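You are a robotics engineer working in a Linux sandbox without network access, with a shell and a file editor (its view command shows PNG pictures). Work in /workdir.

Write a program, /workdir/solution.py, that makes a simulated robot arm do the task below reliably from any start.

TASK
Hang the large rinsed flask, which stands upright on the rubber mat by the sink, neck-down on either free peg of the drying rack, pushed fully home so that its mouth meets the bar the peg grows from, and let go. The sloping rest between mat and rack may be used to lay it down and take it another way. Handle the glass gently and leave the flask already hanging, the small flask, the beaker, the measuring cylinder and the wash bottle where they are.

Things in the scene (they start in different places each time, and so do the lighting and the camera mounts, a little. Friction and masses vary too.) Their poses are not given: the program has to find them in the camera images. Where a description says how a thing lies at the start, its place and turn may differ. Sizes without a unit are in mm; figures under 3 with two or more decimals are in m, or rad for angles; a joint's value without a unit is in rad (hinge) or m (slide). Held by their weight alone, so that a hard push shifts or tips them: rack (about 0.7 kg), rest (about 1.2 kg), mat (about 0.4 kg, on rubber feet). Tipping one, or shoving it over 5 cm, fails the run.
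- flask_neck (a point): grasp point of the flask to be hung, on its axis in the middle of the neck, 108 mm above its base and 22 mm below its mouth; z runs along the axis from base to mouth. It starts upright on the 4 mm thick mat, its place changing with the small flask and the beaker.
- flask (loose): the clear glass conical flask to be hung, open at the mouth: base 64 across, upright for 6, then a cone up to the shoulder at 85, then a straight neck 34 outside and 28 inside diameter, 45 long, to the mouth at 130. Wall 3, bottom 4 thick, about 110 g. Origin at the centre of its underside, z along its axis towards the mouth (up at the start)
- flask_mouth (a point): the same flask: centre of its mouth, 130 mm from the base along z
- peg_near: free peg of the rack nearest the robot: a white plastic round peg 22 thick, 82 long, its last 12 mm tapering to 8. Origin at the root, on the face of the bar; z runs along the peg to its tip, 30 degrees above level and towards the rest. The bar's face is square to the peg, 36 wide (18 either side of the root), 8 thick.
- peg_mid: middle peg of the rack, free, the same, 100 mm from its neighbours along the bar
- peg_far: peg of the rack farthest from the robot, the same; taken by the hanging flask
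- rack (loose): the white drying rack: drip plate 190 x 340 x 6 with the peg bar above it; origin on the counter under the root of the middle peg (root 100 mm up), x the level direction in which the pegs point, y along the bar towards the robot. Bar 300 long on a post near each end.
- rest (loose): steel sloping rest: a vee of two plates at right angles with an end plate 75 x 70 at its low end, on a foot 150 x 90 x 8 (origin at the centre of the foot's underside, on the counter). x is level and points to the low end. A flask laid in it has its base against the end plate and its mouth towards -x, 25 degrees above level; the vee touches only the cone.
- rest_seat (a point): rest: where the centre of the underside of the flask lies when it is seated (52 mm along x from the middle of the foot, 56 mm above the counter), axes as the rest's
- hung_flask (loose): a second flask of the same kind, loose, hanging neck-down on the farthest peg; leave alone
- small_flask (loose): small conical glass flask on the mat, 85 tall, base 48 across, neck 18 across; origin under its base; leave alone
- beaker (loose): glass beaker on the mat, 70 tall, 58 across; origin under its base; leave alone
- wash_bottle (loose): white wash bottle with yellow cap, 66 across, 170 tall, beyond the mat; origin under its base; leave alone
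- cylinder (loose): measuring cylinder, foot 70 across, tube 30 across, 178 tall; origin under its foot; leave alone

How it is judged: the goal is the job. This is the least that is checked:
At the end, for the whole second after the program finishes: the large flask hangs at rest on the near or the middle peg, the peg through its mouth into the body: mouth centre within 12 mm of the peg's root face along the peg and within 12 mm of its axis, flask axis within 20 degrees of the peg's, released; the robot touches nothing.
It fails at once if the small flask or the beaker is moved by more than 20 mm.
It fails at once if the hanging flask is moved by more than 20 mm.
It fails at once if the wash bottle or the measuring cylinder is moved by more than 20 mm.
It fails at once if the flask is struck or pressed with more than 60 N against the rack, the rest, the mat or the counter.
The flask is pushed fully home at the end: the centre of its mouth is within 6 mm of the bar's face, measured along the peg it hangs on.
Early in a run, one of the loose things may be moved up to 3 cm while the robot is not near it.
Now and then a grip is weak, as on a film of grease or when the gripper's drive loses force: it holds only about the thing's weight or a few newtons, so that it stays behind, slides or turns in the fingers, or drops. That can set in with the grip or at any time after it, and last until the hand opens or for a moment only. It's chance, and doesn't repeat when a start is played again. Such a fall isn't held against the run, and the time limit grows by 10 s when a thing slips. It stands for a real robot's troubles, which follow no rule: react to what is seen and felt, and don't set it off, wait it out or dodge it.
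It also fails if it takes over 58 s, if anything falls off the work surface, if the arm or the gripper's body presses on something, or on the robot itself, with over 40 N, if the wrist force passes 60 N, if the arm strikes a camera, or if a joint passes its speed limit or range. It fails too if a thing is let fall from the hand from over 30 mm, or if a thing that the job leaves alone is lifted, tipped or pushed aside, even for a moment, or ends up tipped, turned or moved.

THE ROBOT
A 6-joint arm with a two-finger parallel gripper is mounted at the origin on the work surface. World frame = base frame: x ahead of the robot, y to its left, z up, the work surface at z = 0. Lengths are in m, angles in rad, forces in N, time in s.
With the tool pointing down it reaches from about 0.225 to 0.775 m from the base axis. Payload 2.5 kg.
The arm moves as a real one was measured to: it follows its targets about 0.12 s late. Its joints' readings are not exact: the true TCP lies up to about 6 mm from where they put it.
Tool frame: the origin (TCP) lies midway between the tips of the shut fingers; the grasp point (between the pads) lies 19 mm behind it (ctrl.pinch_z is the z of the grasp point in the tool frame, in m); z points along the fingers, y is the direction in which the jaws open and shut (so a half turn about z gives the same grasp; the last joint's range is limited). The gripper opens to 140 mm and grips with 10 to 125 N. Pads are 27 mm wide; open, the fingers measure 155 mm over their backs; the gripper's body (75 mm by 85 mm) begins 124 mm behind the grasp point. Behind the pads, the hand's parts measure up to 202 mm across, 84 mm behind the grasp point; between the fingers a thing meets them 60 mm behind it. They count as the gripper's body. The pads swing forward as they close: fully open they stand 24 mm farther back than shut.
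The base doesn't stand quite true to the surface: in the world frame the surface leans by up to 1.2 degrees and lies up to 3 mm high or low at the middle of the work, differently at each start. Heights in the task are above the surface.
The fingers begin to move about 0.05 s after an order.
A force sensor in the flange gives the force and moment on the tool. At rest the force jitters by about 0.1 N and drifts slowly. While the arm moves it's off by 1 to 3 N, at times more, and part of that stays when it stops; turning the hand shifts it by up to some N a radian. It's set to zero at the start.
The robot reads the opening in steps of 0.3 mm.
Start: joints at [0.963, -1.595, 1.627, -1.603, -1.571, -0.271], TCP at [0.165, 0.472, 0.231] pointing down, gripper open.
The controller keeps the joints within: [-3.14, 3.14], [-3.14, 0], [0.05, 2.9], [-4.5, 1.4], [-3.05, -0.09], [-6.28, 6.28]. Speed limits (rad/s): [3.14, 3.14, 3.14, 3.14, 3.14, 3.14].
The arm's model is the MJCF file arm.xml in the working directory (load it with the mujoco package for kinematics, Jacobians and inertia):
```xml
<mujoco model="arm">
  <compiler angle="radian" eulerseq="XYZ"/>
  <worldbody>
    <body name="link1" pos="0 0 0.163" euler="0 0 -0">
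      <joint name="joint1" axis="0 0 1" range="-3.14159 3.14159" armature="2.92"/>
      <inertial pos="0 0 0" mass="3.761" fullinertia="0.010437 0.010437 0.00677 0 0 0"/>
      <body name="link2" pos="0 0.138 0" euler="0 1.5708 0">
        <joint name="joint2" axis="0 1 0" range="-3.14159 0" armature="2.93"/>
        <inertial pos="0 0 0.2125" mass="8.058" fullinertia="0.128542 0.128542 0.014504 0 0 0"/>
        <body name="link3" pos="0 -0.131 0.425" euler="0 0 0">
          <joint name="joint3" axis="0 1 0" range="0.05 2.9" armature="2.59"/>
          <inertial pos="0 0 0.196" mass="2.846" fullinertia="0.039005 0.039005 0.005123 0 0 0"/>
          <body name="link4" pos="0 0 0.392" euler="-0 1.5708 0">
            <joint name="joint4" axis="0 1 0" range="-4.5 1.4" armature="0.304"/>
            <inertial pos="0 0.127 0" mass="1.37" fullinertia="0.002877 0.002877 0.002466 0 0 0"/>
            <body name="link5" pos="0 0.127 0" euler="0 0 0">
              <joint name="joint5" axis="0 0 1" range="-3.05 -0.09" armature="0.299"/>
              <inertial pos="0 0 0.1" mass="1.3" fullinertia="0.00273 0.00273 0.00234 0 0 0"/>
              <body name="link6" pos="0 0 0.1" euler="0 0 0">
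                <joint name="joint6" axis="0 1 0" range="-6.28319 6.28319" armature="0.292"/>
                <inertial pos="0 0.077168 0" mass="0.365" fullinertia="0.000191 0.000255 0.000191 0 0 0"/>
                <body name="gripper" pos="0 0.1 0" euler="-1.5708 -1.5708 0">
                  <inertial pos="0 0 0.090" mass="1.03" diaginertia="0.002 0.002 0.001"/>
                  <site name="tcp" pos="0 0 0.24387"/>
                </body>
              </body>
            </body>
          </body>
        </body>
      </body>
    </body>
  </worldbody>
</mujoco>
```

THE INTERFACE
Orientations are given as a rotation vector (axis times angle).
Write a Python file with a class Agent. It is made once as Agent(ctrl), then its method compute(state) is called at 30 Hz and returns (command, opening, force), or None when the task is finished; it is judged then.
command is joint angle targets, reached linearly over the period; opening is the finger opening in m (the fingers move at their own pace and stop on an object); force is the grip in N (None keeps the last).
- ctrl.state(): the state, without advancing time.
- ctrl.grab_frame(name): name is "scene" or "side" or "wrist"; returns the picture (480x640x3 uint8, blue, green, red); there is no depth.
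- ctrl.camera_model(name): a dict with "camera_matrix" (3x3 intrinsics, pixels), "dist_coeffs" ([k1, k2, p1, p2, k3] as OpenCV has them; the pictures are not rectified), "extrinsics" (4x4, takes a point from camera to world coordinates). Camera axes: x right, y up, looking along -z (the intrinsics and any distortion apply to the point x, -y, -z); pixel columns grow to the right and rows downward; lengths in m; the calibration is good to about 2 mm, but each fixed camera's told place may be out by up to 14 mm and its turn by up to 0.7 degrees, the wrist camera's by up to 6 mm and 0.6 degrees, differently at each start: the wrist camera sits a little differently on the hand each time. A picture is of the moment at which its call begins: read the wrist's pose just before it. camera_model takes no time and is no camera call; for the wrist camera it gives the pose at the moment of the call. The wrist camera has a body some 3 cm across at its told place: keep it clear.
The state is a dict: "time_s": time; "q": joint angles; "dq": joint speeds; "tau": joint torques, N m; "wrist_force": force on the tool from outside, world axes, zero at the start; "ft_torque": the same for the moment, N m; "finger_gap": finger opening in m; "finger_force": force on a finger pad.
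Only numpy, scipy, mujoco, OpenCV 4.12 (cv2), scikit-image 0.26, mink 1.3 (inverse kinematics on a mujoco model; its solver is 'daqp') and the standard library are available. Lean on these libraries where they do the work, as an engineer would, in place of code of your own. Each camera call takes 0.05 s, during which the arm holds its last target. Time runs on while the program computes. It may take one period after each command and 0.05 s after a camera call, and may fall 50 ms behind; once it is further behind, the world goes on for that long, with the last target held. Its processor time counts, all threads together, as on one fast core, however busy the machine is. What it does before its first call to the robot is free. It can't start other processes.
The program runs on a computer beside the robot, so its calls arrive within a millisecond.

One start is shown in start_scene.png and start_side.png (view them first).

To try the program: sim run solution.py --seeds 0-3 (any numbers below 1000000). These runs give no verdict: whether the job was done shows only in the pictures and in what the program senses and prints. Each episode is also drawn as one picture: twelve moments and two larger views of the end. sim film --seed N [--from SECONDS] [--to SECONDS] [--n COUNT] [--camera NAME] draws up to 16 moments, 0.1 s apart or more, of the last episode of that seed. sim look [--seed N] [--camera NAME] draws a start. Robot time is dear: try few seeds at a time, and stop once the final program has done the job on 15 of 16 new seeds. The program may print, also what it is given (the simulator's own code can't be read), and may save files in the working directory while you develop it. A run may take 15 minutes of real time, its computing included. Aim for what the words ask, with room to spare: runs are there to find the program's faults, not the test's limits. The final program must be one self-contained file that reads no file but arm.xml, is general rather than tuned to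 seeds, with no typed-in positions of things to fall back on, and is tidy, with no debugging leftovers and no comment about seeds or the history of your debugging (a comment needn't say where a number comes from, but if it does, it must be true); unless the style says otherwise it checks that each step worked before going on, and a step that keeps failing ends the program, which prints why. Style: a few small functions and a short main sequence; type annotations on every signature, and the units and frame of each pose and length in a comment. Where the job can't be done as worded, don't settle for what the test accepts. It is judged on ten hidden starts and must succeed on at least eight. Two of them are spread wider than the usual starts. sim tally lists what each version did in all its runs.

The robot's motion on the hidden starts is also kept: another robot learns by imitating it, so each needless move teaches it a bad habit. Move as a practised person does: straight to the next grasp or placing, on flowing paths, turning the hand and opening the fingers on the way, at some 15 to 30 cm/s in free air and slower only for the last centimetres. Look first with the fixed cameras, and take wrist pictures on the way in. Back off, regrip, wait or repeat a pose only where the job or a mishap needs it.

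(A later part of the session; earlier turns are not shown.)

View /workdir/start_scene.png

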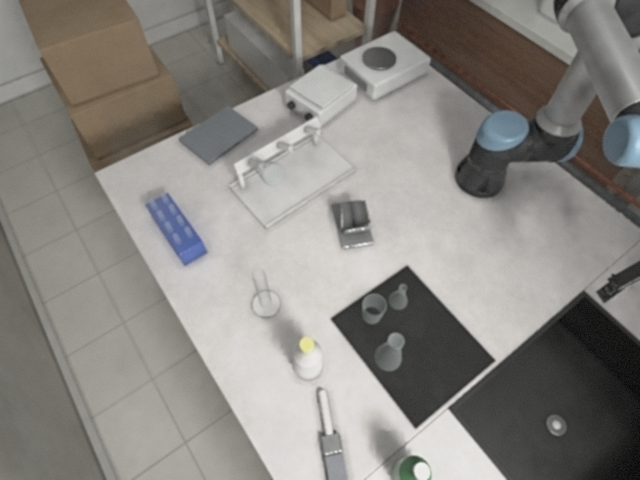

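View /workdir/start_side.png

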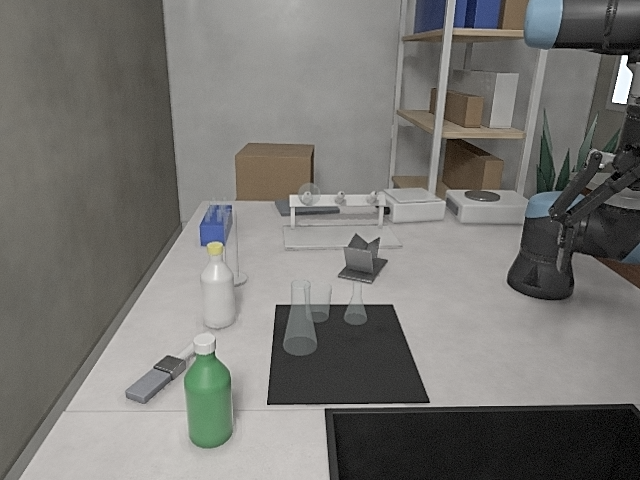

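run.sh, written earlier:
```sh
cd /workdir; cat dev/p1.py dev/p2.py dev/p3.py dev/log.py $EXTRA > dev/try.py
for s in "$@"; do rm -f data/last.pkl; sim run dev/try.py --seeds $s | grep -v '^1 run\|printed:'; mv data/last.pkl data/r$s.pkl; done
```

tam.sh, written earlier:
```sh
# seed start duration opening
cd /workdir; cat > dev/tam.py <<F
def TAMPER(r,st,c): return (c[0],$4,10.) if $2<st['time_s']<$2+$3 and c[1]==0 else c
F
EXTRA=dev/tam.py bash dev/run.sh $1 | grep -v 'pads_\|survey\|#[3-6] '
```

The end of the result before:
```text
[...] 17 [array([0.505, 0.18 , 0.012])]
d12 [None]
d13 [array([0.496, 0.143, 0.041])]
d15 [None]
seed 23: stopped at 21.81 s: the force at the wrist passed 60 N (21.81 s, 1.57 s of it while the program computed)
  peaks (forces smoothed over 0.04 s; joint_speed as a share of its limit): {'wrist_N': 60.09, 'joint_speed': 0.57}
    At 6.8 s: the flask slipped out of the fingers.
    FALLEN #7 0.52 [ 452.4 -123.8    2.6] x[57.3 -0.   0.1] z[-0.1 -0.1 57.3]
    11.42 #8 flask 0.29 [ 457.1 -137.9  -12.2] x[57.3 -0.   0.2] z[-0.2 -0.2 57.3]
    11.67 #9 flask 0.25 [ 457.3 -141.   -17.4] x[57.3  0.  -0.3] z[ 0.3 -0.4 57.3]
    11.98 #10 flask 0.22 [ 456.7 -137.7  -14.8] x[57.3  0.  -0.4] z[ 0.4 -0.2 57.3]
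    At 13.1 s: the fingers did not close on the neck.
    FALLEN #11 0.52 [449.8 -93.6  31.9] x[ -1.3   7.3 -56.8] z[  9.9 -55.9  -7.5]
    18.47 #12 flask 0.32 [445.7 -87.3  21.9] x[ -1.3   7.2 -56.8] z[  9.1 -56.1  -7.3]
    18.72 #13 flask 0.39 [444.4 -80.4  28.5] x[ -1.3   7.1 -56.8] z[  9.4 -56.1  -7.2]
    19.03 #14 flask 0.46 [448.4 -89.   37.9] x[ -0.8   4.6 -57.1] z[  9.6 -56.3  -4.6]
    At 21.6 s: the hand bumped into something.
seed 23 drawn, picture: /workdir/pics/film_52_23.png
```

```bash
cd /workdir; PYTHONPATH=dev python - <<'E'
from ed import *
rep("        yield from robot.lower(0.012)\n","        yield from robot.lower(0.016)\n        yield from robot.shift(0.006 * Z)  # room for the pads to swing forward as they close\n")
fn('find_fallen','''
def likeliest_flask(view: View, poses: Pose, tilt: float) -> tuple[Pose, float]:
    """The best of many flask poses by outline and tint, refined, and its merit."""
    poses = poses[norm(poses[:, :2, 3], axis=1) < 0.72]  # within the arm's reach
    _, u, v, _, _ = project(view, lambda eyes: line(0 * Z, FLASK_LENGTH * Z, 4), poses)
    tints = nearest(view.tint, u, v).min(1)
    glassy = np.argsort(tints)[-len(poses) // 7:]
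    poses, found = poses[glassy], []
    scores = match([view], rough_outline, poses, 1.8) + 0.04 * tints[glassy].clip(0, 3.5)
    for _ in range(12):
        guess = poses[scores.argmax()]
        found.append(track([view], flask_outline, guess, (0.006, 0.006, 0), 0.08, [0.004] * 3 + [tilt] * 3)[0])
        scores[(norm((poses - guess)[:, :3, 3], axis=1) < 0.025) & (poses[:, :3, 2] @ guess[:3, 2] > 0.9)] = -1
    merits = match([view], rough_outline, np.array(found)) + 0.08 * np.clip([glass_tint(view, f) for f in found], 0, 3.5)
    return found[merits.argmax()], merits.max()


def find_fallen(view: View, centre: Array) -> Pose | None:
    """A flask that stands or lies on the counter around a point, if the picture shows one."""
    standing = pose(MAT_HEIGHT * Z)
    lying = swivel(pose(), Z, np.radians(np.arange(0, 360, 10))) @ pose((-0.06, 0, 0.036), np.radians(96) * Y)
    found = [likeliest_flask(view, spread(attitudes, centre[0] + span(0.28, step), centre[1] + span(0.28, step)), tilt)
             for attitudes, step, tilt in ((standing, 0.005, 0.005), (lying, 0.008, 0.03))]
    flask, merit = max(found, key=lambda pair: pair[1])
    return flask if merit > 0.64 else None
''')
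rep("(0.22 if scene.touched else 0.3)","(0.3 if standing else 0.25)")
save()
E
python dev/t18.py; bash dev/tam.sh 23 6.5 .2 0.036
```

```text
f14 [None, None, None]
g14 [array([0.108, 0.026, 0.037]), array([0.525, 0.156, 0.007])]
f18 [array([ 0.105, -0.027,  0.034]), None, None]
f19 [array([ 0.457, -0.126,  0.038]), array([ 0.458, -0.122,  0.039]), None]
f23 [array([ 0.425, -0.094,  0.034]), array([ 0.425, -0.074,  0.035]), None]
15 [array([0.536, 0.225, 0.01 ])]
17 [array([0.505, 0.18 , 0.012])]
d12 [None]
d13 [array([0.496, 0.143, 0.041])]
d15 [None]
seed 23: ran (11.77 s, 0.7 s of it while the program computed)
  peaks (forces smoothed over 0.04 s; joint_speed as a share of its limit): {'wrist_N': 2.1, 'joint_speed': 0.56}
    6.76 #7 HOLD [33.9 -0.  86.7] x[ 54.   -0.  -19.1] z[-19.1   0.  -54. ] 110 False
    At 6.8 s: the flask has shifted in the fingers.
    FALLEN #8 0.52 [ 471.3 -112.3   35.8] x[  1.4   6.5 -56.9] z[-11.7 -55.7  -6.6]
    Stopped: the flask has come to rest where the rack is in the hand's way.
seed 23 drawn, picture: /workdir/pics/film_53_23.png
```

```bash
cd /workdir; sed -i 's/dips = (DIP, 0.0, STEEP_DIP)/dips = (0.0, -DIP, DIP)/; s/np.arange(-6, 145, 1.5)/np.arange(-21, 145, 1.5)/' solution.py; bash dev/tam.sh 23 6.5 .2 0.036
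```

```text
seed 23: ran (11.71 s, 0.64 s of it while the program computed)
  peaks (forces smoothed over 0.04 s; joint_speed as a share of its limit): {'wrist_N': 2.11, 'joint_speed': 0.56}
    6.74 #7 HOLD [74.8 -0.  92.6] x[ 45.5  -0.  -34.9] z[-34.9   0.  -45.5] 128 False
    At 6.7 s: the flask has shifted in the fingers.
    FALLEN #8 0.59 [ 446.3 -140.7   39.5] x[  0.7   7.2 -56.8] z[ -4.6 -56.7  -7.2]
    Stopped: the flask has come to rest where the rack is in the hand's way.
seed 23 drawn, picture: /workdir/pics/film_54_23.png
```

```bash
cd /workdir; bash dev/tam.sh 9 6.0 .2 0.036
```

```bash
cd /workdir; cat solution.py | sed -n '1,75p;/-- the job/,$p'; wc solution.py; awk 'length>120' solution.py
```

```text
seed 9: ran (25.41 s, 1.72 s of it while the program computed)
  peaks (forces smoothed over 0.04 s; joint_speed as a share of its limit): {'wrist_N': 5.89, 'joint_speed': 0.73}
    At 6.3 s: the flask slipped out of the fingers.
    FALLEN #7 0.59 [336.8 -33.7  39.1] x[ -3.1   5.9 -56.9] z[ 27.8 -49.6  -6.7]
    11.79 #8 flask 0.36 [336.9 -35.1  39.8] x[ -3.2   6.1 -56.9] z[ 28.5 -49.2  -6.8]
    12.04 #9 flask 0.40 [335.9 -33.8  37.5] x[ -2.7   5.2 -57. ] z[ 28.7 -49.2  -5.9]
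    12.36 #10 flask 0.43 [335.8 -33.2  37.2] x[ -2.2   4.3 -57.1] z[ 28.8 -49.3  -4.8]
    16.77 #11 pegs_ 0.57 [ 402.  -368.2    6.2] x[-4.9 57.1  0. ] z[ 0.  -0.  57.3]
    17.13 #12 pegs_ 0.66 [ 402.  -368.3    6.2] x[-4.8 57.1 -0.1] z[ 0.   0.1 57.3]
    17.53 #13 pegs_ 0.70 [ 400.6 -367.7    3.8] x[-4.4 57.1  0.2] z[ 0.4 -0.2 57.3]
    PUSH 4.5s [-7.4  0.3  0. ]
    GAP 0.5 0.36 -23.2
    The flask hangs on the near peg, its mouth about 1 mm from the bar.
seed 9 drawn, picture: /workdir/pics/film_55_9.png
```

```text
"""Hang the large flask neck-down on the near peg of the drying rack.

The flask is taken by the neck from the side, so that one forward swing of the hand turns it
onto the peg and no regrasp is needed. Things are found by matching their outlines to the
edges in the pictures.

Units: m, rad, N, s. A Pose is a 4x4 matrix from a thing's own frame to the world frame, unless
a comment names another. "Hand" is the tool frame shifted to the grasp point between the pads.
"""
from __future__ import annotations

from collections import deque
from collections.abc import Callable, Generator, Sequence
from copy import copy
from dataclasses import dataclass
from functools import cached_property, partial
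from itertools import product
from typing import Any

import cv2
import mink
import mujoco
import numpy as np
from numpy.linalg import inv, norm
from numpy.typing import ArrayLike
from scipy.interpolate import BSpline
from scipy.ndimage import map_coordinates
from scipy.spatial.transform import Rotation

Array = np.ndarray
Pose = np.ndarray
# Eye positions (N, 3) -> edge points and edge directions (N or 1, M, 3), in the thing's frame.
Outline = Callable[[Array], tuple[Array, Array]]
Command = tuple[Array, float, float]
Steps = Generator[Command, None, Any]

DT = 1 / 30
X, Y, Z = np.eye(3)

# Flask frame: origin under the base, z towards the mouth.
FLASK_LENGTH, BASE_RADIUS, NECK_RADIUS = 0.130, 0.032, 0.017
FLASK_PROFILE = ((0.006, BASE_RADIUS), (0.085, NECK_RADIUS), (0.126, NECK_RADIUS))  # z, r
MAT_HEIGHT = 0.004

# Rack frame: origin on the counter under the middle peg, x the way the pegs point, z up.
PEG_LENGTH, PEG_HEIGHT, PEG_SPACING, PEG_RISE = 0.082, 0.100, 0.100, np.radians(30)
PEG_PROFILE = ((0.012, 0.011), (0.070, 0.011), (PEG_LENGTH, 0.004))  # z, r in the peg's frame
PLATE_BACK, PLATE_FRONT, PLATE_SIDE, PLATE_HEIGHT = -0.030, 0.160, 0.170, 0.006
ENTRY = PEG_LENGTH + 0.012  # gap between mouth and bar at which sliding onto the peg begins
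HOME = 0.005  # largest gap accepted once the flask has been let go
PLAY = 0.0055  # of the neck on a peg, as measured by touch

# Grasp.
GRIP_FORCE, OPENING, WIDE_OPEN = 45.0, 0.070, 0.140
GRASP_HEIGHT = 0.102  # above the flask's base; leaves the pads clear of the bar
DIP, STEEP_DIP = np.radians([15, 24])  # usual and largest lean of the fingertips towards the base
SIGHT_OFFSET = (0.003, 0, -0.002)  # flask frame: mean of felt minus seen position of a held flask

# Motion.
SPEED, TURN_SPEED, JOINT_SPEED, ACCELERATION = 0.28, 1.5, 2.5, 0.7  # m/s, rad/s, rad/s, m/s^2
CARRY_HEIGHT = 0.26  # of the hand; the flask's base then clears the glassware and the rest
BUMP_FORCE = 14.0  # sudden change of the wrist force that halts a move
CAMERA_CLEARANCE = 0.062  # least distance of the wrist camera from the axis of joint 4

FAINT_EDGE = 1.0  # grey levels per pixel
ATTEMPTS = 5


class Mishap(Exception):
    """A step did not work, but the job may still be done."""


class Failure(Exception):
    """The job cannot be done."""

# ---------------------------------------------------------------- the job

@dataclass
class Scene:
    rack: Pose
    flask: Pose  # where it was last seen out of the hand
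    spot: Pose  # where it first stood, a free place on the mat
    touched: bool = False  # whether the fingers have closed on it yet
    held: Pose | None = None  # the flask in the hand frame, while it is gripped


def find_things(robot: Robot) -> Scene:
    """Search the counter with the fixed cameras: the flask on the left, the rack on the right."""
    views = [robot.look_fixed("scene"), robot.look_fixed("side")]
    places = spread(pose(), np.arange(0.25, 0.78, 0.005), np.arange(-0.1, 0.5, 0.005), MAT_HEIGHT)
    flask, flask_score = survey(views, flask_outline, on_dark_ground(views[0], places), 1.2)
    turns = swivel(pose(), Z, np.pi / 2 + span(0.6, 0.075))
    places = spread(turns, np.arange(0.25, 0.75, 0.012), np.arange(-0.6, 0, 0.012))
    rack, rack_score = survey(views, rack_outline, places, 2.0)
    if flask_score < 0.25 or rack_score < 0.2:
        raise Failure("the fixed cameras do not show both the flask and the rack")
    return Scene(rack, flask, spot=flask)


def look_past_rack(robot: Robot, scene: Scene, frames: int = 1) -> View:
    """A wrist picture without the flask on the far peg, which must not be mistaken for ours."""
    view = robot.look(frames)
    hull, _ = join(ring(-0.008, BASE_RADIUS + 0.010, 12), ring(FLASK_LENGTH, NECK_RADIUS + 0.008, 12))
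    view.hide(apply(hanging(scene.rack @ pose(-2 * PEG_SPACING * Y), 0), hull[0]))
    return view


def rack_in_the_way(rack: Pose, hand: Pose) -> bool:
    """Whether the open hand would meet a peg or the bar on its way down to this pose."""
    pegs = [line(*apply(peg_on_rack(side), np.outer((0, PEG_LENGTH), Z)), 8) for side in (-1, 0, 1)]
    points = apply(rack, join(*pegs, line((0, -0.15, PEG_HEIGHT), (0, 0.15, PEG_HEIGHT), 30))[0][0])
    x, y, z = apply(inv(hand), points - np.arange(0, 0.06, 0.01)[:, None, None] * (Z - hand[:3, 2])).T
    half_width = np.interp(z, (-0.08, -0.04), (0.09, 0.055))
    return bool(np.any((z < 0.03) & (np.abs(x) < 0.028) & (np.abs(y) < half_width)))


def choose_dip(scene: Scene) -> float:
    """A lean of the fingers with which the flask can be both reached and hung."""
    if scene.flask[2, 2] < 0.9:
        dips = (0.0, -DIP, DIP)
    else:  # away from the flask's spot, the rest may be under the hand
        dips = (DIP if norm((scene.flask - scene.spot)[:2, 3]) < 0.06 else STEEP_DIP,)
    for dip in dips:
        if not rack_in_the_way(scene.rack, grasp_pose(scene.flask, dip)):
            return dip
    raise Failure("the flask has come to rest where the rack is in the hand's way")


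def reach_for_neck(robot: Robot, scene: Scene) -> Steps:
    """Bring the open fingers around the neck, correcting the aim from wrist pictures on the way."""
    standing = scene.flask[2, 2] > 0.9
    dip, reach = choose_dip(scene), 0.02 if scene.touched else 0.05
    goal = grasp_pose(scene.flask, dip)
    arrive = (Z - goal[:3, 2]) * min(0.08, 0.3 * norm((goal - robot.target)[:3, 3]))
    path, views, robot.opening = Path(robot.target, goal, arrive=arrive), [], OPENING
    for left in (0.12, 0.07, 0.03):
        yield from robot.follow(path, left)
        view = look_past_rack(robot, scene)
        flask, score = track([*views[-1:], view], flask_outline, scene.flask, (reach, reach, 0.004), 0,
                             [0.006] * 3 + [0.008 if standing else 0.03] * 3)
        if score > (0.3 if standing else 0.25):
            views.append(view)
            scene.flask, path.goal = flask, grasp_pose(flask, dip)
        elif left < 0.1 and not views:
            raise Mishap("the wrist camera does not find the flask")
    yield from robot.follow(path)
    if not standing:
        yield from robot.lower(0.016)
        yield from robot.shift(0.006 * Z)  # room for the pads to swing forward as they close
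    scene.flask = facing_hand(scene.flask) @ pose(SIGHT_OFFSET)


def grip(robot: Robot, scene: Scene) -> Steps:
    """Close gently on the neck. While the first grip builds, see whether the rack has been moved."""
    yield from robot.fingers(0.044, 0.2)
    yield from robot.fingers(0.028, 0.06)
    robot.opening = 0.0
    yield from robot.wait(0.1)
    if not scene.touched:
        scene.touched, scene.spot = True, pose(scene.flask[:3, 3])
        rack, score = track([robot.look_fixed("scene")], rack_outline, scene.rack, (0.05, 0.05, 0), 0.12,
                            (0.01, 0.01, 0.001, 0.002, 0.002, 0.04))
        if score > 0.3:
            scene.rack = rack
    yield from robot.wait(0.07)
    if not robot.grips_neck():
        raise Mishap("the fingers did not close on the neck")
    scene.held = inv(robot.target) @ scene.flask


def shifted_hold(robot: Robot, held: Pose, view: View) -> Pose | None:
    """The flask's new pose in the hand frame, if a wrist picture shows that it has slid or turned."""
    view = copy(view)
    view.camera = robot.mount
    turns = np.radians(np.arange(-21, 145, 1.5)) - dip_of(held)
    slides = np.arange(-0.02, 0.012, 0.001)
    holds = (swivel(pose(), Y, turns)[:, None] @ held @ pose(np.outer(slides, Z))).reshape(-1, 4, 4)
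    scores = match([view], flask_outline, holds)
    unchanged = np.outer(np.abs(turns) < 0.07, np.abs(slides) < 0.0035).ravel()
    return holds[scores.argmax()] if scores.max() > scores[unchanged].max() + 0.06 else None


def dip_of(held: Pose) -> float:
    return np.arctan2(-held[2, 2], held[0, 2])


def can_hang(held: Pose) -> bool:
    """Whether the mouth, and not a pad's edge, would meet the bar."""
    bar_edge = apply(held, FLASK_LENGTH * Z - 0.018 * X)  # hand frame
    return bar_edge[0] > 0.0135 and dip_of(held) < np.radians(30)


def carry(robot: Robot, scene: Scene) -> Steps:
    """Lift the flask and swing it in line with the peg, sighting the pegs on the way in."""
    entry = on_peg(scene.rack, ENTRY)
    goal = entry @ inv(scene.held)
    if norm((goal - robot.target)[:3, 3]) > 0.1 or norm(turn_between(robot.target, goal)) > 0.4:
        path = Path(robot.target, goal, (CARRY_HEIGHT - robot.target[2, 3]) * Z, -0.1 * entry[:3, 2],
                    robot.unwinding())
    else:
        path = Path(robot.target, goal)
    views, guess = [], scene.rack
    for left in (0.045, 0.025, 0.006):
        yield from robot.follow(path, left)
        view = robot.look()
        if shifted_hold(robot, scene.held, view) is not None:
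            raise Mishap("the flask has shifted in the fingers")
        reach = (0.005, 0.005, 0.005) if views else (0.04, 0.04, 0.008)
        rack, score = track([*views, view], pegs_outline, guess, reach, 0.04,
                            (0.008, 0.008, 0.008, 0.008, 0.008, 0.02))
        if score > 0.25:  # enough to steer by, while the pegs are only partly in the picture
            scene.rack, path.goal = rack, on_peg(rack, ENTRY) @ inv(scene.held)
        if score > 0.55:
            views, guess = [*views, view], rack
    if not views:
        raise Mishap("the wrist camera does not find the pegs")
    yield from robot.follow(path)


def push_home(robot: Robot, scene: Scene) -> Steps:
    """Slide the flask down the peg, giving way to any side force, until the bar stops it."""
    rack, held = scene.rack, scene.held
    gap = mouth_on_peg(rack, robot.target @ held)[2]
    give, readings = np.zeros(3), []  # sideways offset and forces, in the flask frame
    while len(readings) * DT < 5.5 and norm(give) < 0.009 and gap > -0.012:
        if not robot.grips_neck():
            raise Mishap("the flask slipped out of the fingers")
        readings.append(held[:3, :3].T @ robot.contact_force())
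        force = np.mean(readings[-2:], 0) - np.median(readings[:14], 0)
        push, side = -force[2], force * (1, 2, 0)  # y is read more cleanly than x
        if push > 1.2 or norm(side) > 1.5:
            gap, robot.speed = max(gap, mouth_on_peg(rack, robot.hand() @ held)[2]), 0.0
            if gap < 0.006 and push > norm(force[:2]):
                yield from robot.step(on_peg(rack, gap) @ pose(give) @ inv(held))
                scene.rack = rack @ pose(np.clip(gap, -0.002, 0.003) * peg_on_rack(1)[:3, 2])  # as felt
                return
            give += 0.0003 * unit(side)
        else:
            cruise = 0.025 if gap > PEG_LENGTH - 0.018 else 0.07  # slow over the peg's taper
            robot.speed = min(robot.speed + 0.2 * DT, cruise, 0.008 + 2.5 * max(gap - 0.002, 0))
            gap -= robot.speed * DT
        yield from robot.step(on_peg(rack, gap) @ pose(give) @ inv(held))
    raise Mishap("the flask does not slide home")


def let_go(robot: Robot, scene: Scene) -> Steps:
    """Open the fingers and raise the hand clear of the flask."""
    if scene.held is not None:
        scene.flask, scene.held = robot.target @ scene.held, None
    yield from robot.fingers(OPENING, 0.08)
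    yield from robot.shift(0.08 * Z)
    yield from robot.wait(0.1)


def gap_seen(robot: Robot, scene: Scene) -> float | None:
    """Gap between the bar and the mouth of the flask hanging on the near peg; None if not there."""
    view, gaps = robot.look(2), np.arange(-0.004, 0.05, 0.0005)
    poses = np.array([hanging(scene.rack, gap) for gap in gaps])
    whole, base = (match([view], outline, poses) for outline in (flask_outline, base_outline))
    i = np.argmax(whole + 3 * base)  # the base shows best how far along the peg the flask is
    if whole[i] < 0.2:
        return None
    scene.flask = poses[i]
    return gaps[i]


# ---------------------------------------------------------------- recovery

def regrip_on_peg(robot: Robot, scene: Scene) -> Steps:
    """Take a flask that hangs short of the bar and bring it in line with the peg again."""
    yield from robot.follow(Path(robot.target, grasp_pose(scene.flask, DIP), arrive=0.03 * Z))
    yield from grip(robot, scene)
    gap = mouth_on_peg(scene.rack, scene.flask)[2]
    yield from robot.follow(Path(robot.target, on_peg(scene.rack, gap + 0.005) @ inv(scene.held)))
    yield from robot.wait(0.2)


def update_hold(robot: Robot, scene: Scene) -> Steps:
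    """Stop and see how the flask now sits in the fingers."""
    yield from robot.wait(0.15)
    if (held := shifted_hold(robot, scene.held, robot.look(3))) is not None:
        scene.held = held


def set_down(robot: Robot, scene: Scene) -> Steps:
    """Stand the held flask back on its spot, lowering it until the mat is felt."""
    leaning_back = dip_of(scene.held) > np.radians(80)  # then the hand stays on the rack's side
    spot = scene.spot @ pose(turn=-np.pi / 2 * Z) if leaning_back else facing_hand(scene.spot)
    rise = max(0, CARRY_HEIGHT + 0.03 - robot.target[2, 3]) * Z
    yield from robot.follow(Path(robot.target, pose(0.14 * Z) @ spot @ inv(scene.held), leave=rise))
    yield from update_hold(robot, scene)
    yield from robot.follow(Path(robot.target, pose(0.015 * Z) @ spot @ inv(scene.held), arrive=0.12 * Z))
    yield from robot.lower(0.03)


def likeliest_flask(view: View, poses: Pose, tilt: float) -> tuple[Pose, float]:
    """The best of many flask poses by outline and tint, refined, and its merit."""
    poses = poses[norm(poses[:, :2, 3], axis=1) < 0.72]  # within the arm's reach
    _, u, v, _, _ = project(view, lambda eyes: line(0 * Z, FLASK_LENGTH * Z, 4), poses)
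    tints = nearest(view.tint, u, v).min(1)
    glassy = np.argsort(tints)[-len(poses) // 7:]
    poses, found = poses[glassy], []
    scores = match([view], rough_outline, poses, 1.8) + 0.04 * tints[glassy].clip(0, 3.5)
    for _ in range(12):
        guess = poses[scores.argmax()]
        found.append(track([view], flask_outline, guess, (0.006, 0.006, 0), 0.08, [0.004] * 3 + [tilt] * 3)[0])
        scores[(norm((poses - guess)[:, :3, 3], axis=1) < 0.025) & (poses[:, :3, 2] @ guess[:3, 2] > 0.9)] = -1
    merits = match([view], rough_outline, np.array(found)) + 0.08 * np.clip([glass_tint(view, f) for f in found], 0, 3.5)
    return found[merits.argmax()], merits.max()


def find_fallen(view: View, centre: Array) -> Pose | None:
    """A flask that stands or lies on the counter around a point, if the picture shows one."""
    standing = pose(MAT_HEIGHT * Z)
    lying = swivel(pose(), Z, np.radians(np.arange(0, 360, 10))) @ pose((-0.06, 0, 0.036), np.radians(96) * Y)
    found = [likeliest_flask(view, spread(attitudes, centre[0] + span(0.28, step), centre[1] + span(0.28, step)), tilt)
             for attitudes, step, tilt in ((standing, 0.005, 0.005), (lying, 0.008, 0.03))]
    flask, merit = max(found, key=lambda pair: pair[1])
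    return flask if merit > 0.64 else None


def find_again(robot: Robot, scene: Scene) -> Steps:
    """Look obliquely down at where the flask was lost, then before the rack, then at the mat."""
    yield from robot.fingers(OPENING, 0.25)
    for place in (apply(scene.flask, 0.05 * Z), apply(scene.rack, 0.15 * X + 0.1 * Y), scene.spot[:3, 3]):
        lookout = grasp_pose(pose((max(place[0], 0.45), place[1], 0)), np.radians(50)) @ pose((-0.13, 0, -0.30))
        rise = max(0, 0.24 - robot.target[2, 3]) * Z
        path = Path(robot.target, lookout, leave=rise, spin=robot.unwinding())
        yield from robot.follow(path, 0.05)
        robot.opening = WIDE_OPEN  # for a clear view
        yield from robot.follow(path)
        yield from robot.wait(0.2)
        if (flask := find_fallen(look_past_rack(robot, scene, 4), place)) is not None:
            scene.flask = flask
            return
    raise Failure("the flask is nowhere to be seen")


def recover(robot: Robot, scene: Scene) -> Steps:
    """After a mishap, end up with a good hold on the flask, or an open hand and its place known."""
    yield from robot.wait(0.2)
    if scene.held is not None and robot.grips_neck():
        if is_threaded(scene.rack, robot.target @ scene.held):
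            gap = mouth_on_peg(scene.rack, robot.target @ scene.held)[2]
            yield from robot.shift((gap - ENTRY - 0.03) * on_peg(scene.rack, 0)[:3, 2])
        yield from update_hold(robot, scene)
        if can_hang(scene.held):
            return
        yield from set_down(robot, scene)
        yield from let_go(robot, scene)
    elif scene.held is not None:
        scene.flask, scene.held = robot.hand() @ scene.held, None
    if is_threaded(scene.rack, scene.flask):
        if robot.opening == 0:
            yield from let_go(robot, scene)
        if gap_seen(robot, scene) is not None:
            yield from regrip_on_peg(robot, scene)
            return
    yield from find_again(robot, scene)


# ---------------------------------------------------------------- main sequence

def hang(robot: Robot, scene: Scene) -> Steps:
    if scene.held is None:
        yield from reach_for_neck(robot, scene)
        yield from grip(robot, scene)
    if not is_threaded(scene.rack, robot.target @ scene.held):
        yield from carry(robot, scene)
    yield from push_home(robot, scene)
    yield from let_go(robot, scene)
    gap = gap_seen(robot, scene)
    if gap is None or gap > HOME:
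        raise Mishap("the flask does not hang against the bar")
    print(f"The flask hangs on the near peg, its mouth about {1000 * max(gap, 0):.0f} mm from the bar.")


def main(robot: Robot) -> Steps:
    robot.calibrate()
    scene = find_things(robot)
    for attempt in range(ATTEMPTS):
        try:
            if attempt:
                yield from recover(robot, scene)
            yield from hang(robot, scene)
            return
        except Mishap as why:
            print(f"At {robot.state['time_s']:.1f} s: {why}.")
    raise Failure(f"the flask is not hung after {ATTEMPTS} attempts")


class Agent:
    def __init__(self, ctrl: Any) -> None:
        cv2.setNumThreads(1)
        self.robot = Robot(ctrl)
        self.steps = main(self.robot)

    def compute(self, state: dict[str, Any]) -> Command | None:
        self.robot.state = state
        try:
            return next(self.steps, None)
        except Failure as why:
            print(f"Stopped: {why}.")
            return None
  866  5637 42707 solution.py
        change += np.linalg.solve(jacobian.T * weight @ jacobian + prior, jacobian.T @ (weight * offset) - prior @ change)
    merits = match([view], rough_outline, np.array(found)) + 0.08 * np.clip([glass_tint(view, f) for f in found], 0, 3.5)
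```

```bash
cd /workdir; PYTHONPATH=dev python - <<'E'
from ed import *
rep('''"Hand" is the tool frame shifted to the grasp point between the pads.
''','''"Hand" is the tool frame shifted to the grasp point between the pads.
Scores say how well an outline matches a picture: about 0 by chance, 1 at best.
''')
rep("Command = tuple[Array, float, float]\nSteps = Generator[Command, None, Any]","Command = tuple[Array, float, float]  # joint targets, finger opening, grip force\nSteps = Generator[Command, None, None]")
rep("# flask frame: mean of felt minus seen position of a held flask","# flask frame: roughly, where touch finds it minus where it was seen")
rep("def swivel(","def swivel(")
rep('''def span(reach: float, step: float) -> Array:
''','''def span(reach: float, step: float) -> Array:
    """Even steps from about -reach to +reach, through zero."""
''')
rep('''-> tuple[Array, Array]:
    count = max''','''-> tuple[Array, Array]:
    """Several sets of edge points and directions as one."""
    count = max''')
rep("How well the outline lies on edges for each pose: about 0 by chance, 1 at best.","The score of each pose: how well its outline lies on the pictures' edges.")
rep('''        offset, weight, jacobian = map(np.concatenate, zip(*(edge_offsets(v, outline, current, reach) for v in views)))
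        change += np.linalg.solve(jacobian.T * weight @ jacobian + prior, jacobian.T @ (weight * offset) - prior @ change)
''','''        edges = [edge_offsets(view, outline, current, reach) for view in views]
        offset, weight, jacobian = map(np.concatenate, zip(*edges))
        weighted = jacobian.T * weight
        change += np.linalg.solve(weighted @ jacobian + prior, weighted @ offset - prior @ change)
''')
rep("(2.5, 1.8, 1.2, 1.0, 1.0):","(2.5, 1.8, 1.2, 1.0, 1.0):  # pixels")
rep('''    merits = match([view], rough_outline, np.array(found)) + 0.08 * np.clip([glass_tint(view, f) for f in found], 0, 3.5)
''','''    merits = match([view], rough_outline, np.array(found))
    merits += 0.08 * np.clip([glass_tint(view, flask) for flask in found], 0, 3.5)
''')
rep('''    found = [likeliest_flask(view, spread(attitudes, centre[0] + span(0.28, step), centre[1] + span(0.28, step)), tilt)
''','''    x, y = centre[:2]
    found = [likeliest_flask(view, spread(attitudes, x + span(0.28, step), y + span(0.28, step)), tilt)
''')
rep("(reach, reach, 0.004), 0,","(reach, reach, 0.008), 0,")
rep("    for left in (0.12, 0.07, 0.03):","    for left in (0.12, 0.07, 0.03):  # path still to go at each picture")
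rep("    for left in (0.045, 0.025, 0.006):","    for left in (0.045, 0.025, 0.006):  # path still to go at each picture")
rep('''shifted in the fingers")
''','''shifted in the fingers")
        yield from robot.follow(path, max(0, path.left - 0.002))  # keep moving between the two searches
''')
rep("    else:\n        path = Path(robot.target, goal)\n","    else:  # already in front of the peg\n        path = Path(robot.target, goal)\n")
rep('''def dip_of(held: Pose) -> float:
''','''def dip_of(held: Pose) -> float:
    """Lean of the fingers towards the base, from the flask's pose in the hand frame."""
''')
rep('''def hang(robot: Robot, scene: Scene) -> Steps:
''','''def hang(robot: Robot, scene: Scene) -> Steps:
    """Do whatever is left of the job."""
''')
save()
E
bash dev/run.sh 24 25 | grep -v 'pads_\|survey'; python - <<'E'
import sys;sys.path.insert(0,'dev')
from v import *
import kin
L=load(24);t=np.array([s['time_s'] for s,c in L['st']]);P=np.array([(kin.fk(s['q'])@pose(-.019*Z))[:3,3] for s,c in L['st']]);v=norm(np.diff(P,axis=0),axis=1)/np.diff(t)
print(np.interp(np.arange(0,13,.1),t[1:],v*100).round().astype(int).reshape(-1,10))
E
```

```text
seed 24: ran (13.72 s, 0.42 s of it while the program computed)
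  peaks (forces smoothed over 0.04 s; joint_speed as a share of its limit): {'wrist_N': 2.9, 'joint_speed': 0.58}
    2.33 #3 flask 0.67 [521.1 280.2  14.8] x[57.3 -0.   0.5] z[-0.5 -0.7 57.3]
    2.64 #4 flask 0.68 [520.9 280.6  15.2] x[57.3 -0.   0.6] z[-0.6 -1.  57.3]
    2.96 #5 flask 0.62 [521.  280.4  14.7] x[57.3 -0.   0.7] z[-0.7 -1.  57.3]
    4.09 #6 rack_ 0.59 [ 452.  -304.4   -0.2] x[-2.9 57.2 -0. ] z[ 0.   0.  57.3]
    6.89 #7 pegs_ 0.46 [ 449.9 -308.7   -1.6] x[-3.1 57.2  0. ] z[-0.1 -0.  57.3]
    7.17 #8 pegs_ 0.81 [ 449.7 -309.1   -2.3] x[-3.1 57.2  0.2] z[-0.1 -0.2 57.3]
    7.66 #9 pegs_ 0.78 [ 450.2 -308.9   -2.3] x[-2.5 57.2  0.4] z[-0.6 -0.5 57.3]
    PUSH 2.9s [-0. -0.  0.]
    GAP 0.5 0.5 -23.4
    The flask hangs on the near peg, its mouth about 1 mm from the bar.
seed 24 drawn, picture: /workdir/pics/film_56_24.png
seed 25: ran (13.63 s, 0.27 s of it while the program computed)
  peaks (forces smoothed over 0.04 s; joint_speed as a share of its limit): {'wrist_N': 2.46, 'joint_speed': 0.59}
    2.23 #3 flask 0.74 [511.9 289.4  10.9] x[57.3 -0.  -0.6] z[ 0.6  0.2 57.3]
    2.58 #4 flask 0.74 [512.2 288.6   9.8] x[57.3 -0.  -0.9] z[ 0.9  0.1 57.3]
    2.90 #5 flask 0.76 [512.9 287.4   8.2] x[57.3 -0.  -1.2] z[ 1.2 -0.  57.3]
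    3.98 #6 rack_ 0.63 [ 465.1 -408.5   -0.2] x[ 3.9 57.2  0. ] z[-0.  -0.  57.3]
    6.85 #7 pegs_ 0.66 [ 479.9 -410.3    6. ] x[ 2.9 57.2 -0. ] z[ 0.   0.  57.3]
    7.13 #8 pegs_ 0.77 [ 479.9 -410.3    6.1] x[ 2.7 57.2 -0.1] z[ 0.2  0.  57.3]
    7.57 #9 pegs_ 0.78 [ 479.8 -410.8    6.2] x[ 2.7 57.2 -0.3] z[ 0.2  0.3 57.3]
    PUSH 2.9s [-0. -0.  0.]
    GAP 1.0 0.38 -22.7
    The flask hangs on the near peg, its mouth about 1 mm from the bar.
seed 25 drawn, picture: /workdir/pics/film_57_25.png
[[ 0  0  0  0  0  3  9 15 17 17]
 [18 17 18 18 18 18 18 18 17 17]
 [17 17 17 17 16 14 17 16 12 15]
 [12  8  7  7  6  4  4  2  0  0]
 [ 0  0  0  1  6 13 20 23 24 24]
 [24 24 24 25 25 25 25 25 24 24]
 [24 24 24 24 24 24 24 23 20 15]
 [ 7 11  9  5  5  6  5  3  3  2]
 [ 2  2  2  2  2  3  2  3  2  3]
 [ 2  3  5  6  7  7  7  7  6  5]
 [ 3  3  2  2  1  1  1  1  0  0]
 [ 0  0  0  1  5 11 15 13 10  8]
 [ 6  5  4  2  1  1  1  1  1  1]]
```

```bash
cd /workdir; sim run solution.py --seeds 5000-5007 | grep -v 'drawn\|printed'; cat > dev/ends.py <<'E'
import cv2,glob,sys,numpy as np
I=[]
for s in range(int(sys.argv[1]),int(sys.argv[2])+1):
    im=cv2.imread(sorted(glob.glob(f'pics/film_*_{s}.png'))[-1])[675:];im=np.hstack([im[60:400,50:500],im[60:400,700:1150]]);cv2.putText(im,str(s),(5,25),0,.8,(0,0,255),2);I.append(im)
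cv2.imwrite('pics/a.png',np.vstack([np.hstack(I[i:i+2]) for i in range(0,len(I),2)]))
E
python dev/ends.py 5000 5007
```

View /workdir/pics/a.png

```text
seed 5000: ran (13.82 s, 0.42 s of it while the program computed)
  peaks (forces smoothed over 0.04 s; joint_speed as a share of its limit): {'wrist_N': 2.71, 'joint_speed': 0.6}
    The flask hangs on the near peg, its mouth about 1 mm from the bar.
seed 5001: ran (13.82 s, 0.42 s of it while the program computed)
  peaks (forces smoothed over 0.04 s; joint_speed as a share of its limit): {'wrist_N': 2.73, 'joint_speed': 0.65}
    The flask hangs on the near peg, its mouth about 1 mm from the bar.
seed 5002: ran (13.87 s, 0.47 s of it while the program computed)
  peaks (forces smoothed over 0.04 s; joint_speed as a share of its limit): {'wrist_N': 2.68, 'joint_speed': 0.61}
    The flask hangs on the near peg, its mouth about 3 mm from the bar.
seed 5003: ran (20.28 s, 1.03 s of it while the program computed)
  peaks (forces smoothed over 0.04 s; joint_speed as a share of its limit): {'wrist_N': 2.87, 'joint_speed': 0.61}
    At 4.8 s: the flask slipped out of the fingers.
    The flask hangs on the near peg, its mouth about 1 mm from the bar.
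seed 5004: ran (13.74 s, 0.51 s of it while the program computed)
  peaks (forces smoothed over 0.04 s; joint_speed as a share of its limit): {'wrist_N': 2.87, 'joint_speed': 0.55}
    The flask hangs on the near peg, its mouth about 1 mm from the bar.
seed 5005: ran (14.0 s, 0.43 s of it while the program computed)
  peaks (forces smoothed over 0.04 s; joint_speed as a share of its limit): {'wrist_N': 2.92, 'joint_speed': 0.57}
    The flask hangs on the near peg, its mouth about 3 mm from the bar.
seed 5006: ran (13.72 s, 0.36 s of it while the program computed)
  peaks (forces smoothed over 0.04 s; joint_speed as a share of its limit): {'wrist_N': 2.62, 'joint_speed': 0.56}
    The flask hangs on the near peg, its mouth about 1 mm from the bar.
seed 5007: ran (13.58 s, 0.42 s of it while the program computed)
  peaks (forces smoothed over 0.04 s; joint_speed as a share of its limit): {'wrist_N': 2.9, 'joint_speed': 0.53}
    The flask hangs on the near peg, its mouth about 1 mm from the bar.
8 run
```

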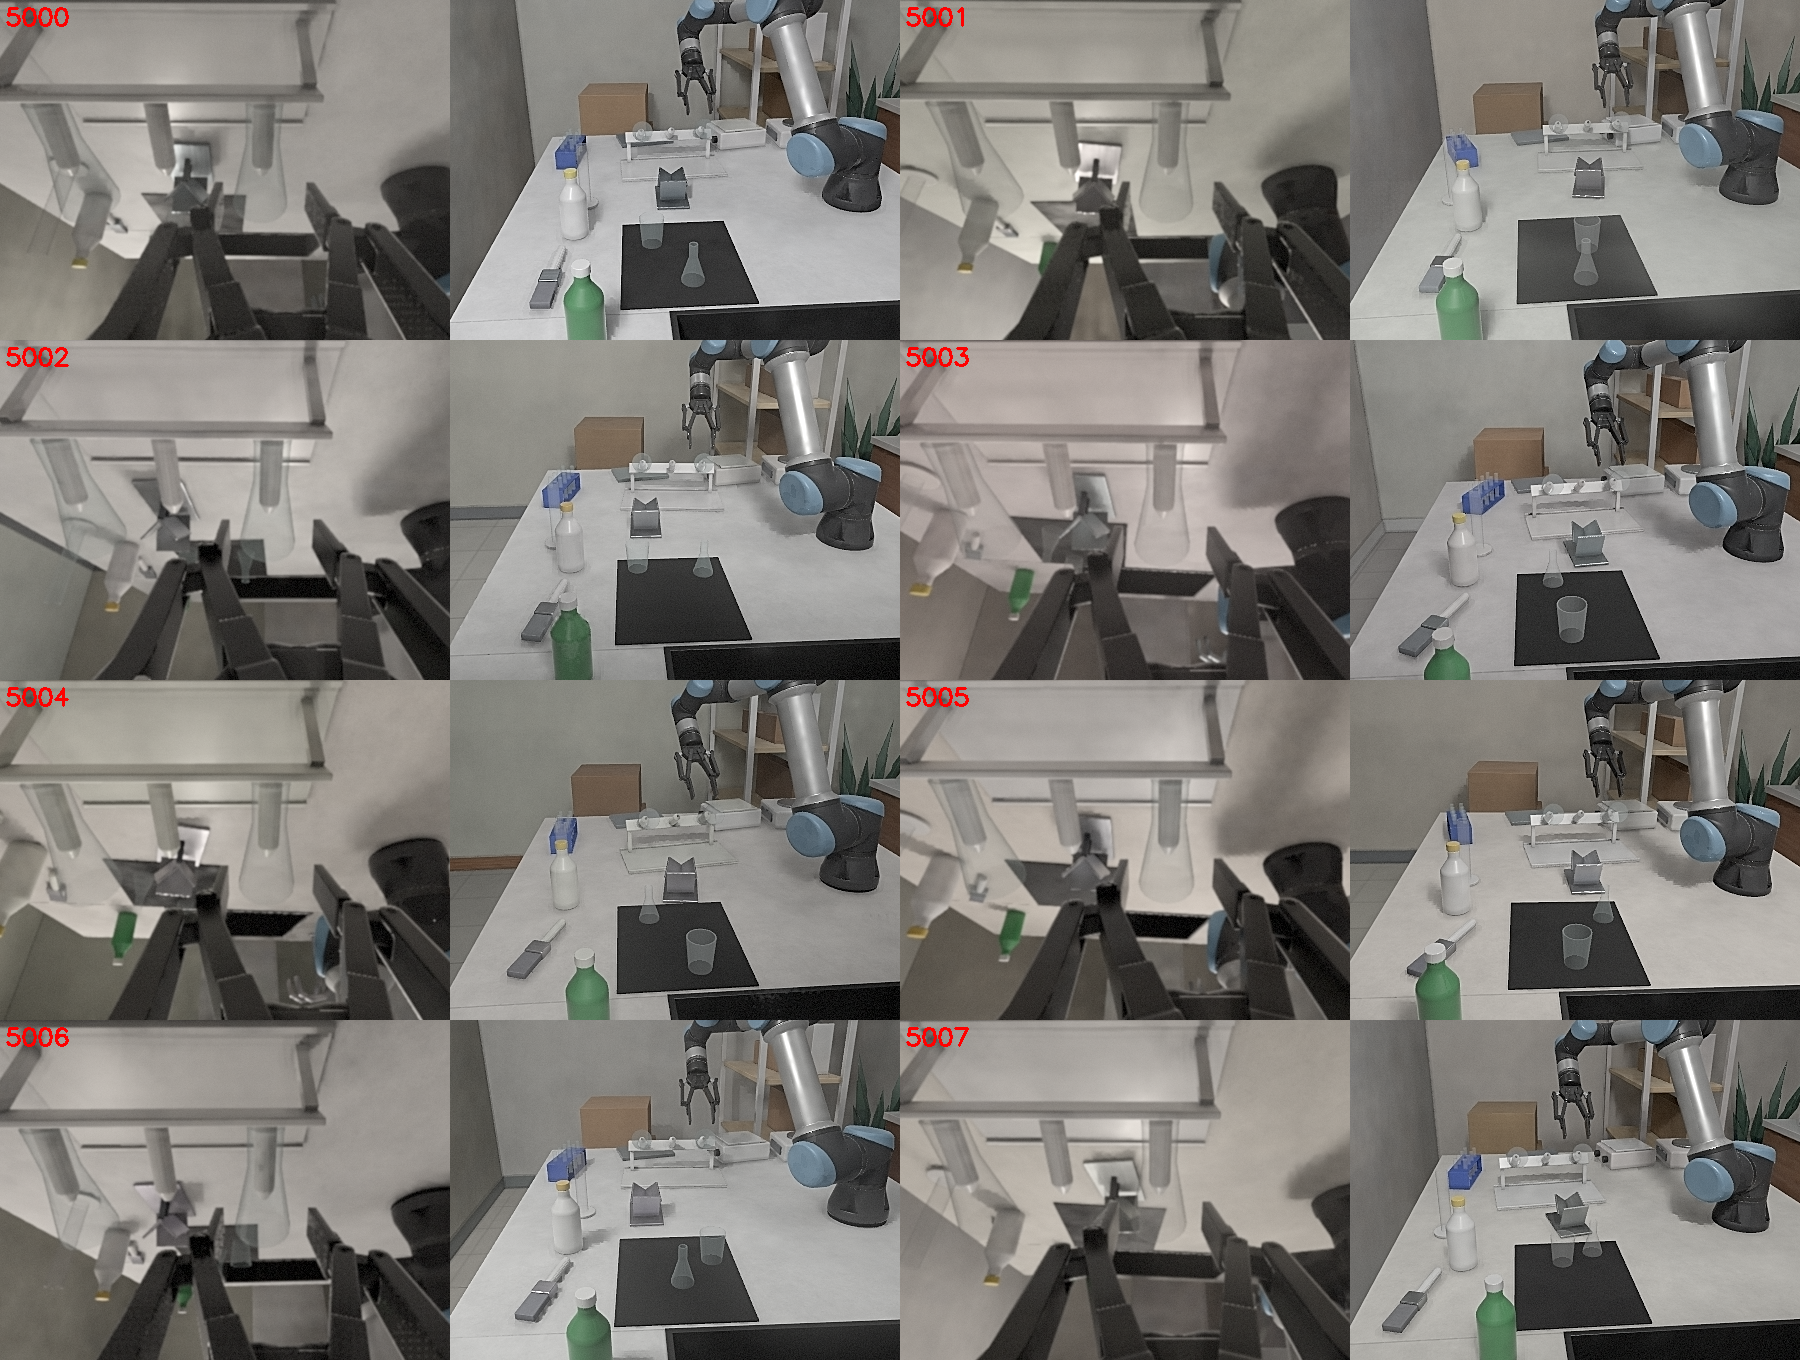

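```bash
cd /workdir; sim run solution.py --seeds 5008-5015 | grep -v 'drawn\|printed'; python dev/ends.py 5008 5015; sim tally
```

View /workdir/pics/a.png

```text
seed 5008: ran (14.11 s, 0.54 s of it while the program computed)
  peaks (forces smoothed over 0.04 s; joint_speed as a share of its limit): {'wrist_N': 2.69, 'joint_speed': 0.55}
    The flask hangs on the near peg, its mouth about 0 mm from the bar.
seed 5009: ran (14.16 s, 0.49 s of it while the program computed)
  peaks (forces smoothed over 0.04 s; joint_speed as a share of its limit): {'wrist_N': 3.01, 'joint_speed': 0.59}
    The flask hangs on the near peg, its mouth about 0 mm from the bar.
seed 5010: ran (13.73 s, 0.4 s of it while the program computed)
  peaks (forces smoothed over 0.04 s; joint_speed as a share of its limit): {'wrist_N': 2.57, 'joint_speed': 0.54}
    The flask hangs on the near peg, its mouth about 3 mm from the bar.
seed 5011: ran (13.85 s, 0.52 s of it while the program computed)
  peaks (forces smoothed over 0.04 s; joint_speed as a share of its limit): {'wrist_N': 2.67, 'joint_speed': 0.58}
    The flask hangs on the near peg, its mouth about 1 mm from the bar.
seed 5012: ran (13.88 s, 0.48 s of it while the program computed)
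  peaks (forces smoothed over 0.04 s; joint_speed as a share of its limit): {'wrist_N': 2.86, 'joint_speed': 0.56}
    The flask hangs on the near peg, its mouth about 4 mm from the bar.
seed 5013: ran (20.32 s, 0.93 s of it while the program computed)
  peaks (forces smoothed over 0.04 s; joint_speed as a share of its limit): {'wrist_N': 3.19, 'joint_speed': 0.63}
    At 4.7 s: the flask slipped out of the fingers.
    The flask hangs on the near peg, its mouth about 0 mm from the bar.
seed 5014: ran (13.79 s, 0.46 s of it while the program computed)
  peaks (forces smoothed over 0.04 s; joint_speed as a share of its limit): {'wrist_N': 2.48, 'joint_speed': 0.62}
    The flask hangs on the near peg, its mouth about 0 mm from the bar.
seed 5015: ran (15.07 s, 0.31 s of it while the program computed)
  peaks (forces smoothed over 0.04 s; joint_speed as a share of its limit): {'wrist_N': 3.96, 'joint_speed': 0.68}
    The flask hangs on the near peg, its mouth about 2 mm from the bar.
8 run
versions 1-24: 45 runs
version 25, dev/try.py: 1 runs, on seeds 20; peak wrist force 3 N, highest fall 3 mm, largest shift of a thing to be left alone 1 mm
version 26, dev/try.py: 1 runs, on seeds 21; peak wrist force 3 N, highest fall 3 mm, largest shift of a thing to be left alone 0 mm
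version 27, dev/try.py: 1 runs, on seeds 22; peak wrist force 8 N, highest fall 3 mm, largest shift of a thing to be left alone 0 mm
version 28, dev/try.py: 1 runs, on seeds 23; peak wrist force 2 N, highest fall 166 mm, largest shift of a thing to be left alone 0 mm
version 29, dev/try.py: 1 runs, on seeds 23; peak wrist force 2 N, highest fall 153 mm, largest shift of a thing to be left alone 0 mm
version 30, dev/try.py: 1 runs, on seeds 23; peak wrist force 3 N, highest fall 4 mm, largest shift of a thing to be left alone 0 mm
version 31, dev/try.py: 1 runs, on seeds 23; peak wrist force 60 N, highest fall 167 mm, largest shift of a thing to be left alone 12 mm
version 32, dev/try.py: 1 runs, on seeds 23; peak wrist force 2 N, highest fall 158 mm, largest shift of a thing to be left alone 0 mm
version 33, dev/try.py: 1 runs, on seeds 23; peak wrist force 2 N, highest fall 167 mm, largest shift of a thing to be left alone 0 mm
version 34, dev/try.py: 1 runs, on seeds 9; peak wrist force 6 N, highest fall 115 mm, largest shift of a thing to be left alone 0 mm
version 35, dev/try.py: 2 runs, on seeds 24-25; peak wrist force 3 N, highest fall 4 mm, largest shift of a thing to be left alone 0 mm
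version 36, solution.py as it stands: 16 runs, on seeds 5000-5015; peak wrist force 4 N, highest fall 5 mm, largest shift of a thing to be left alone 1 mm
```

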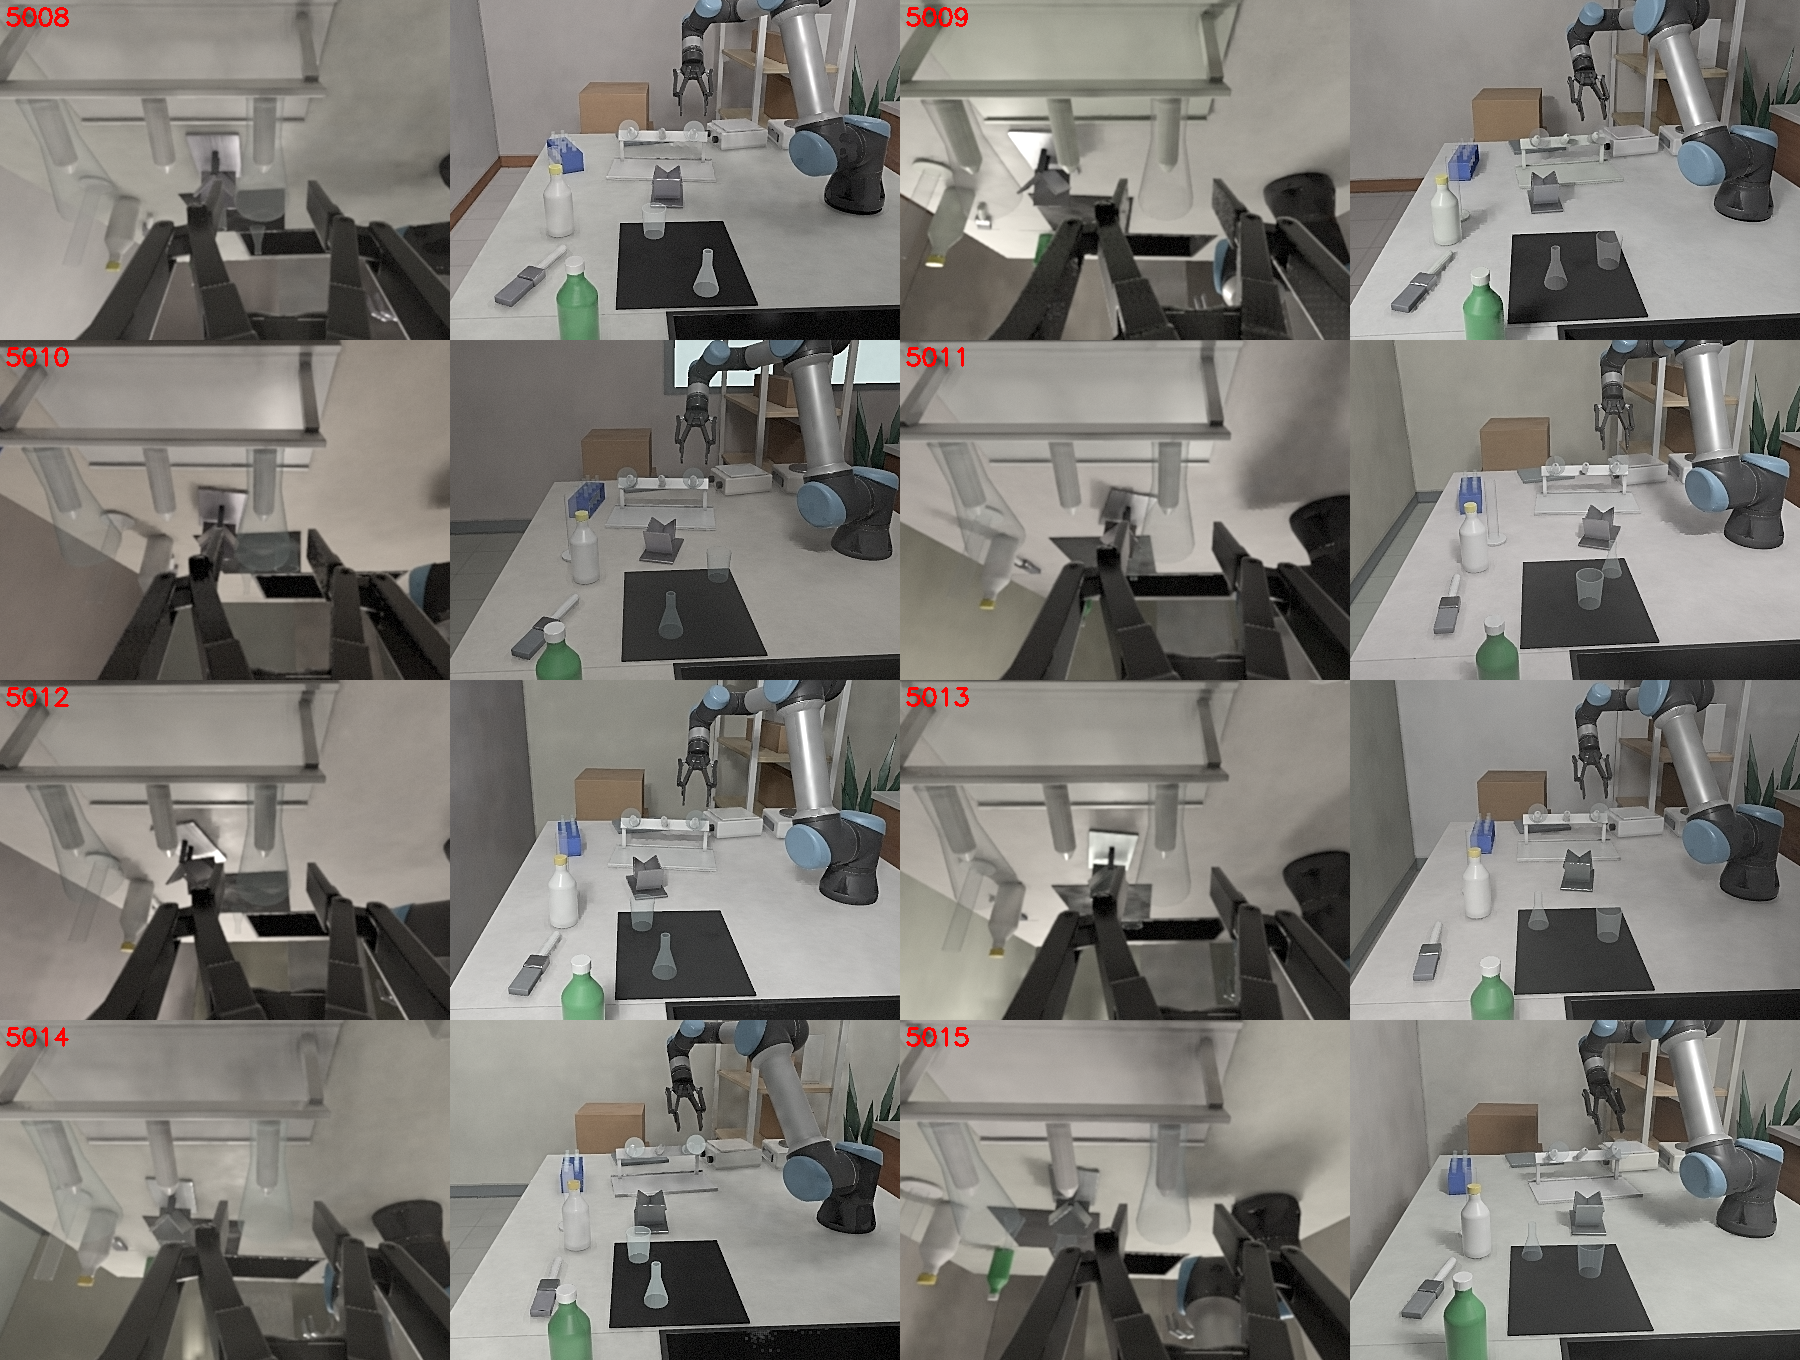

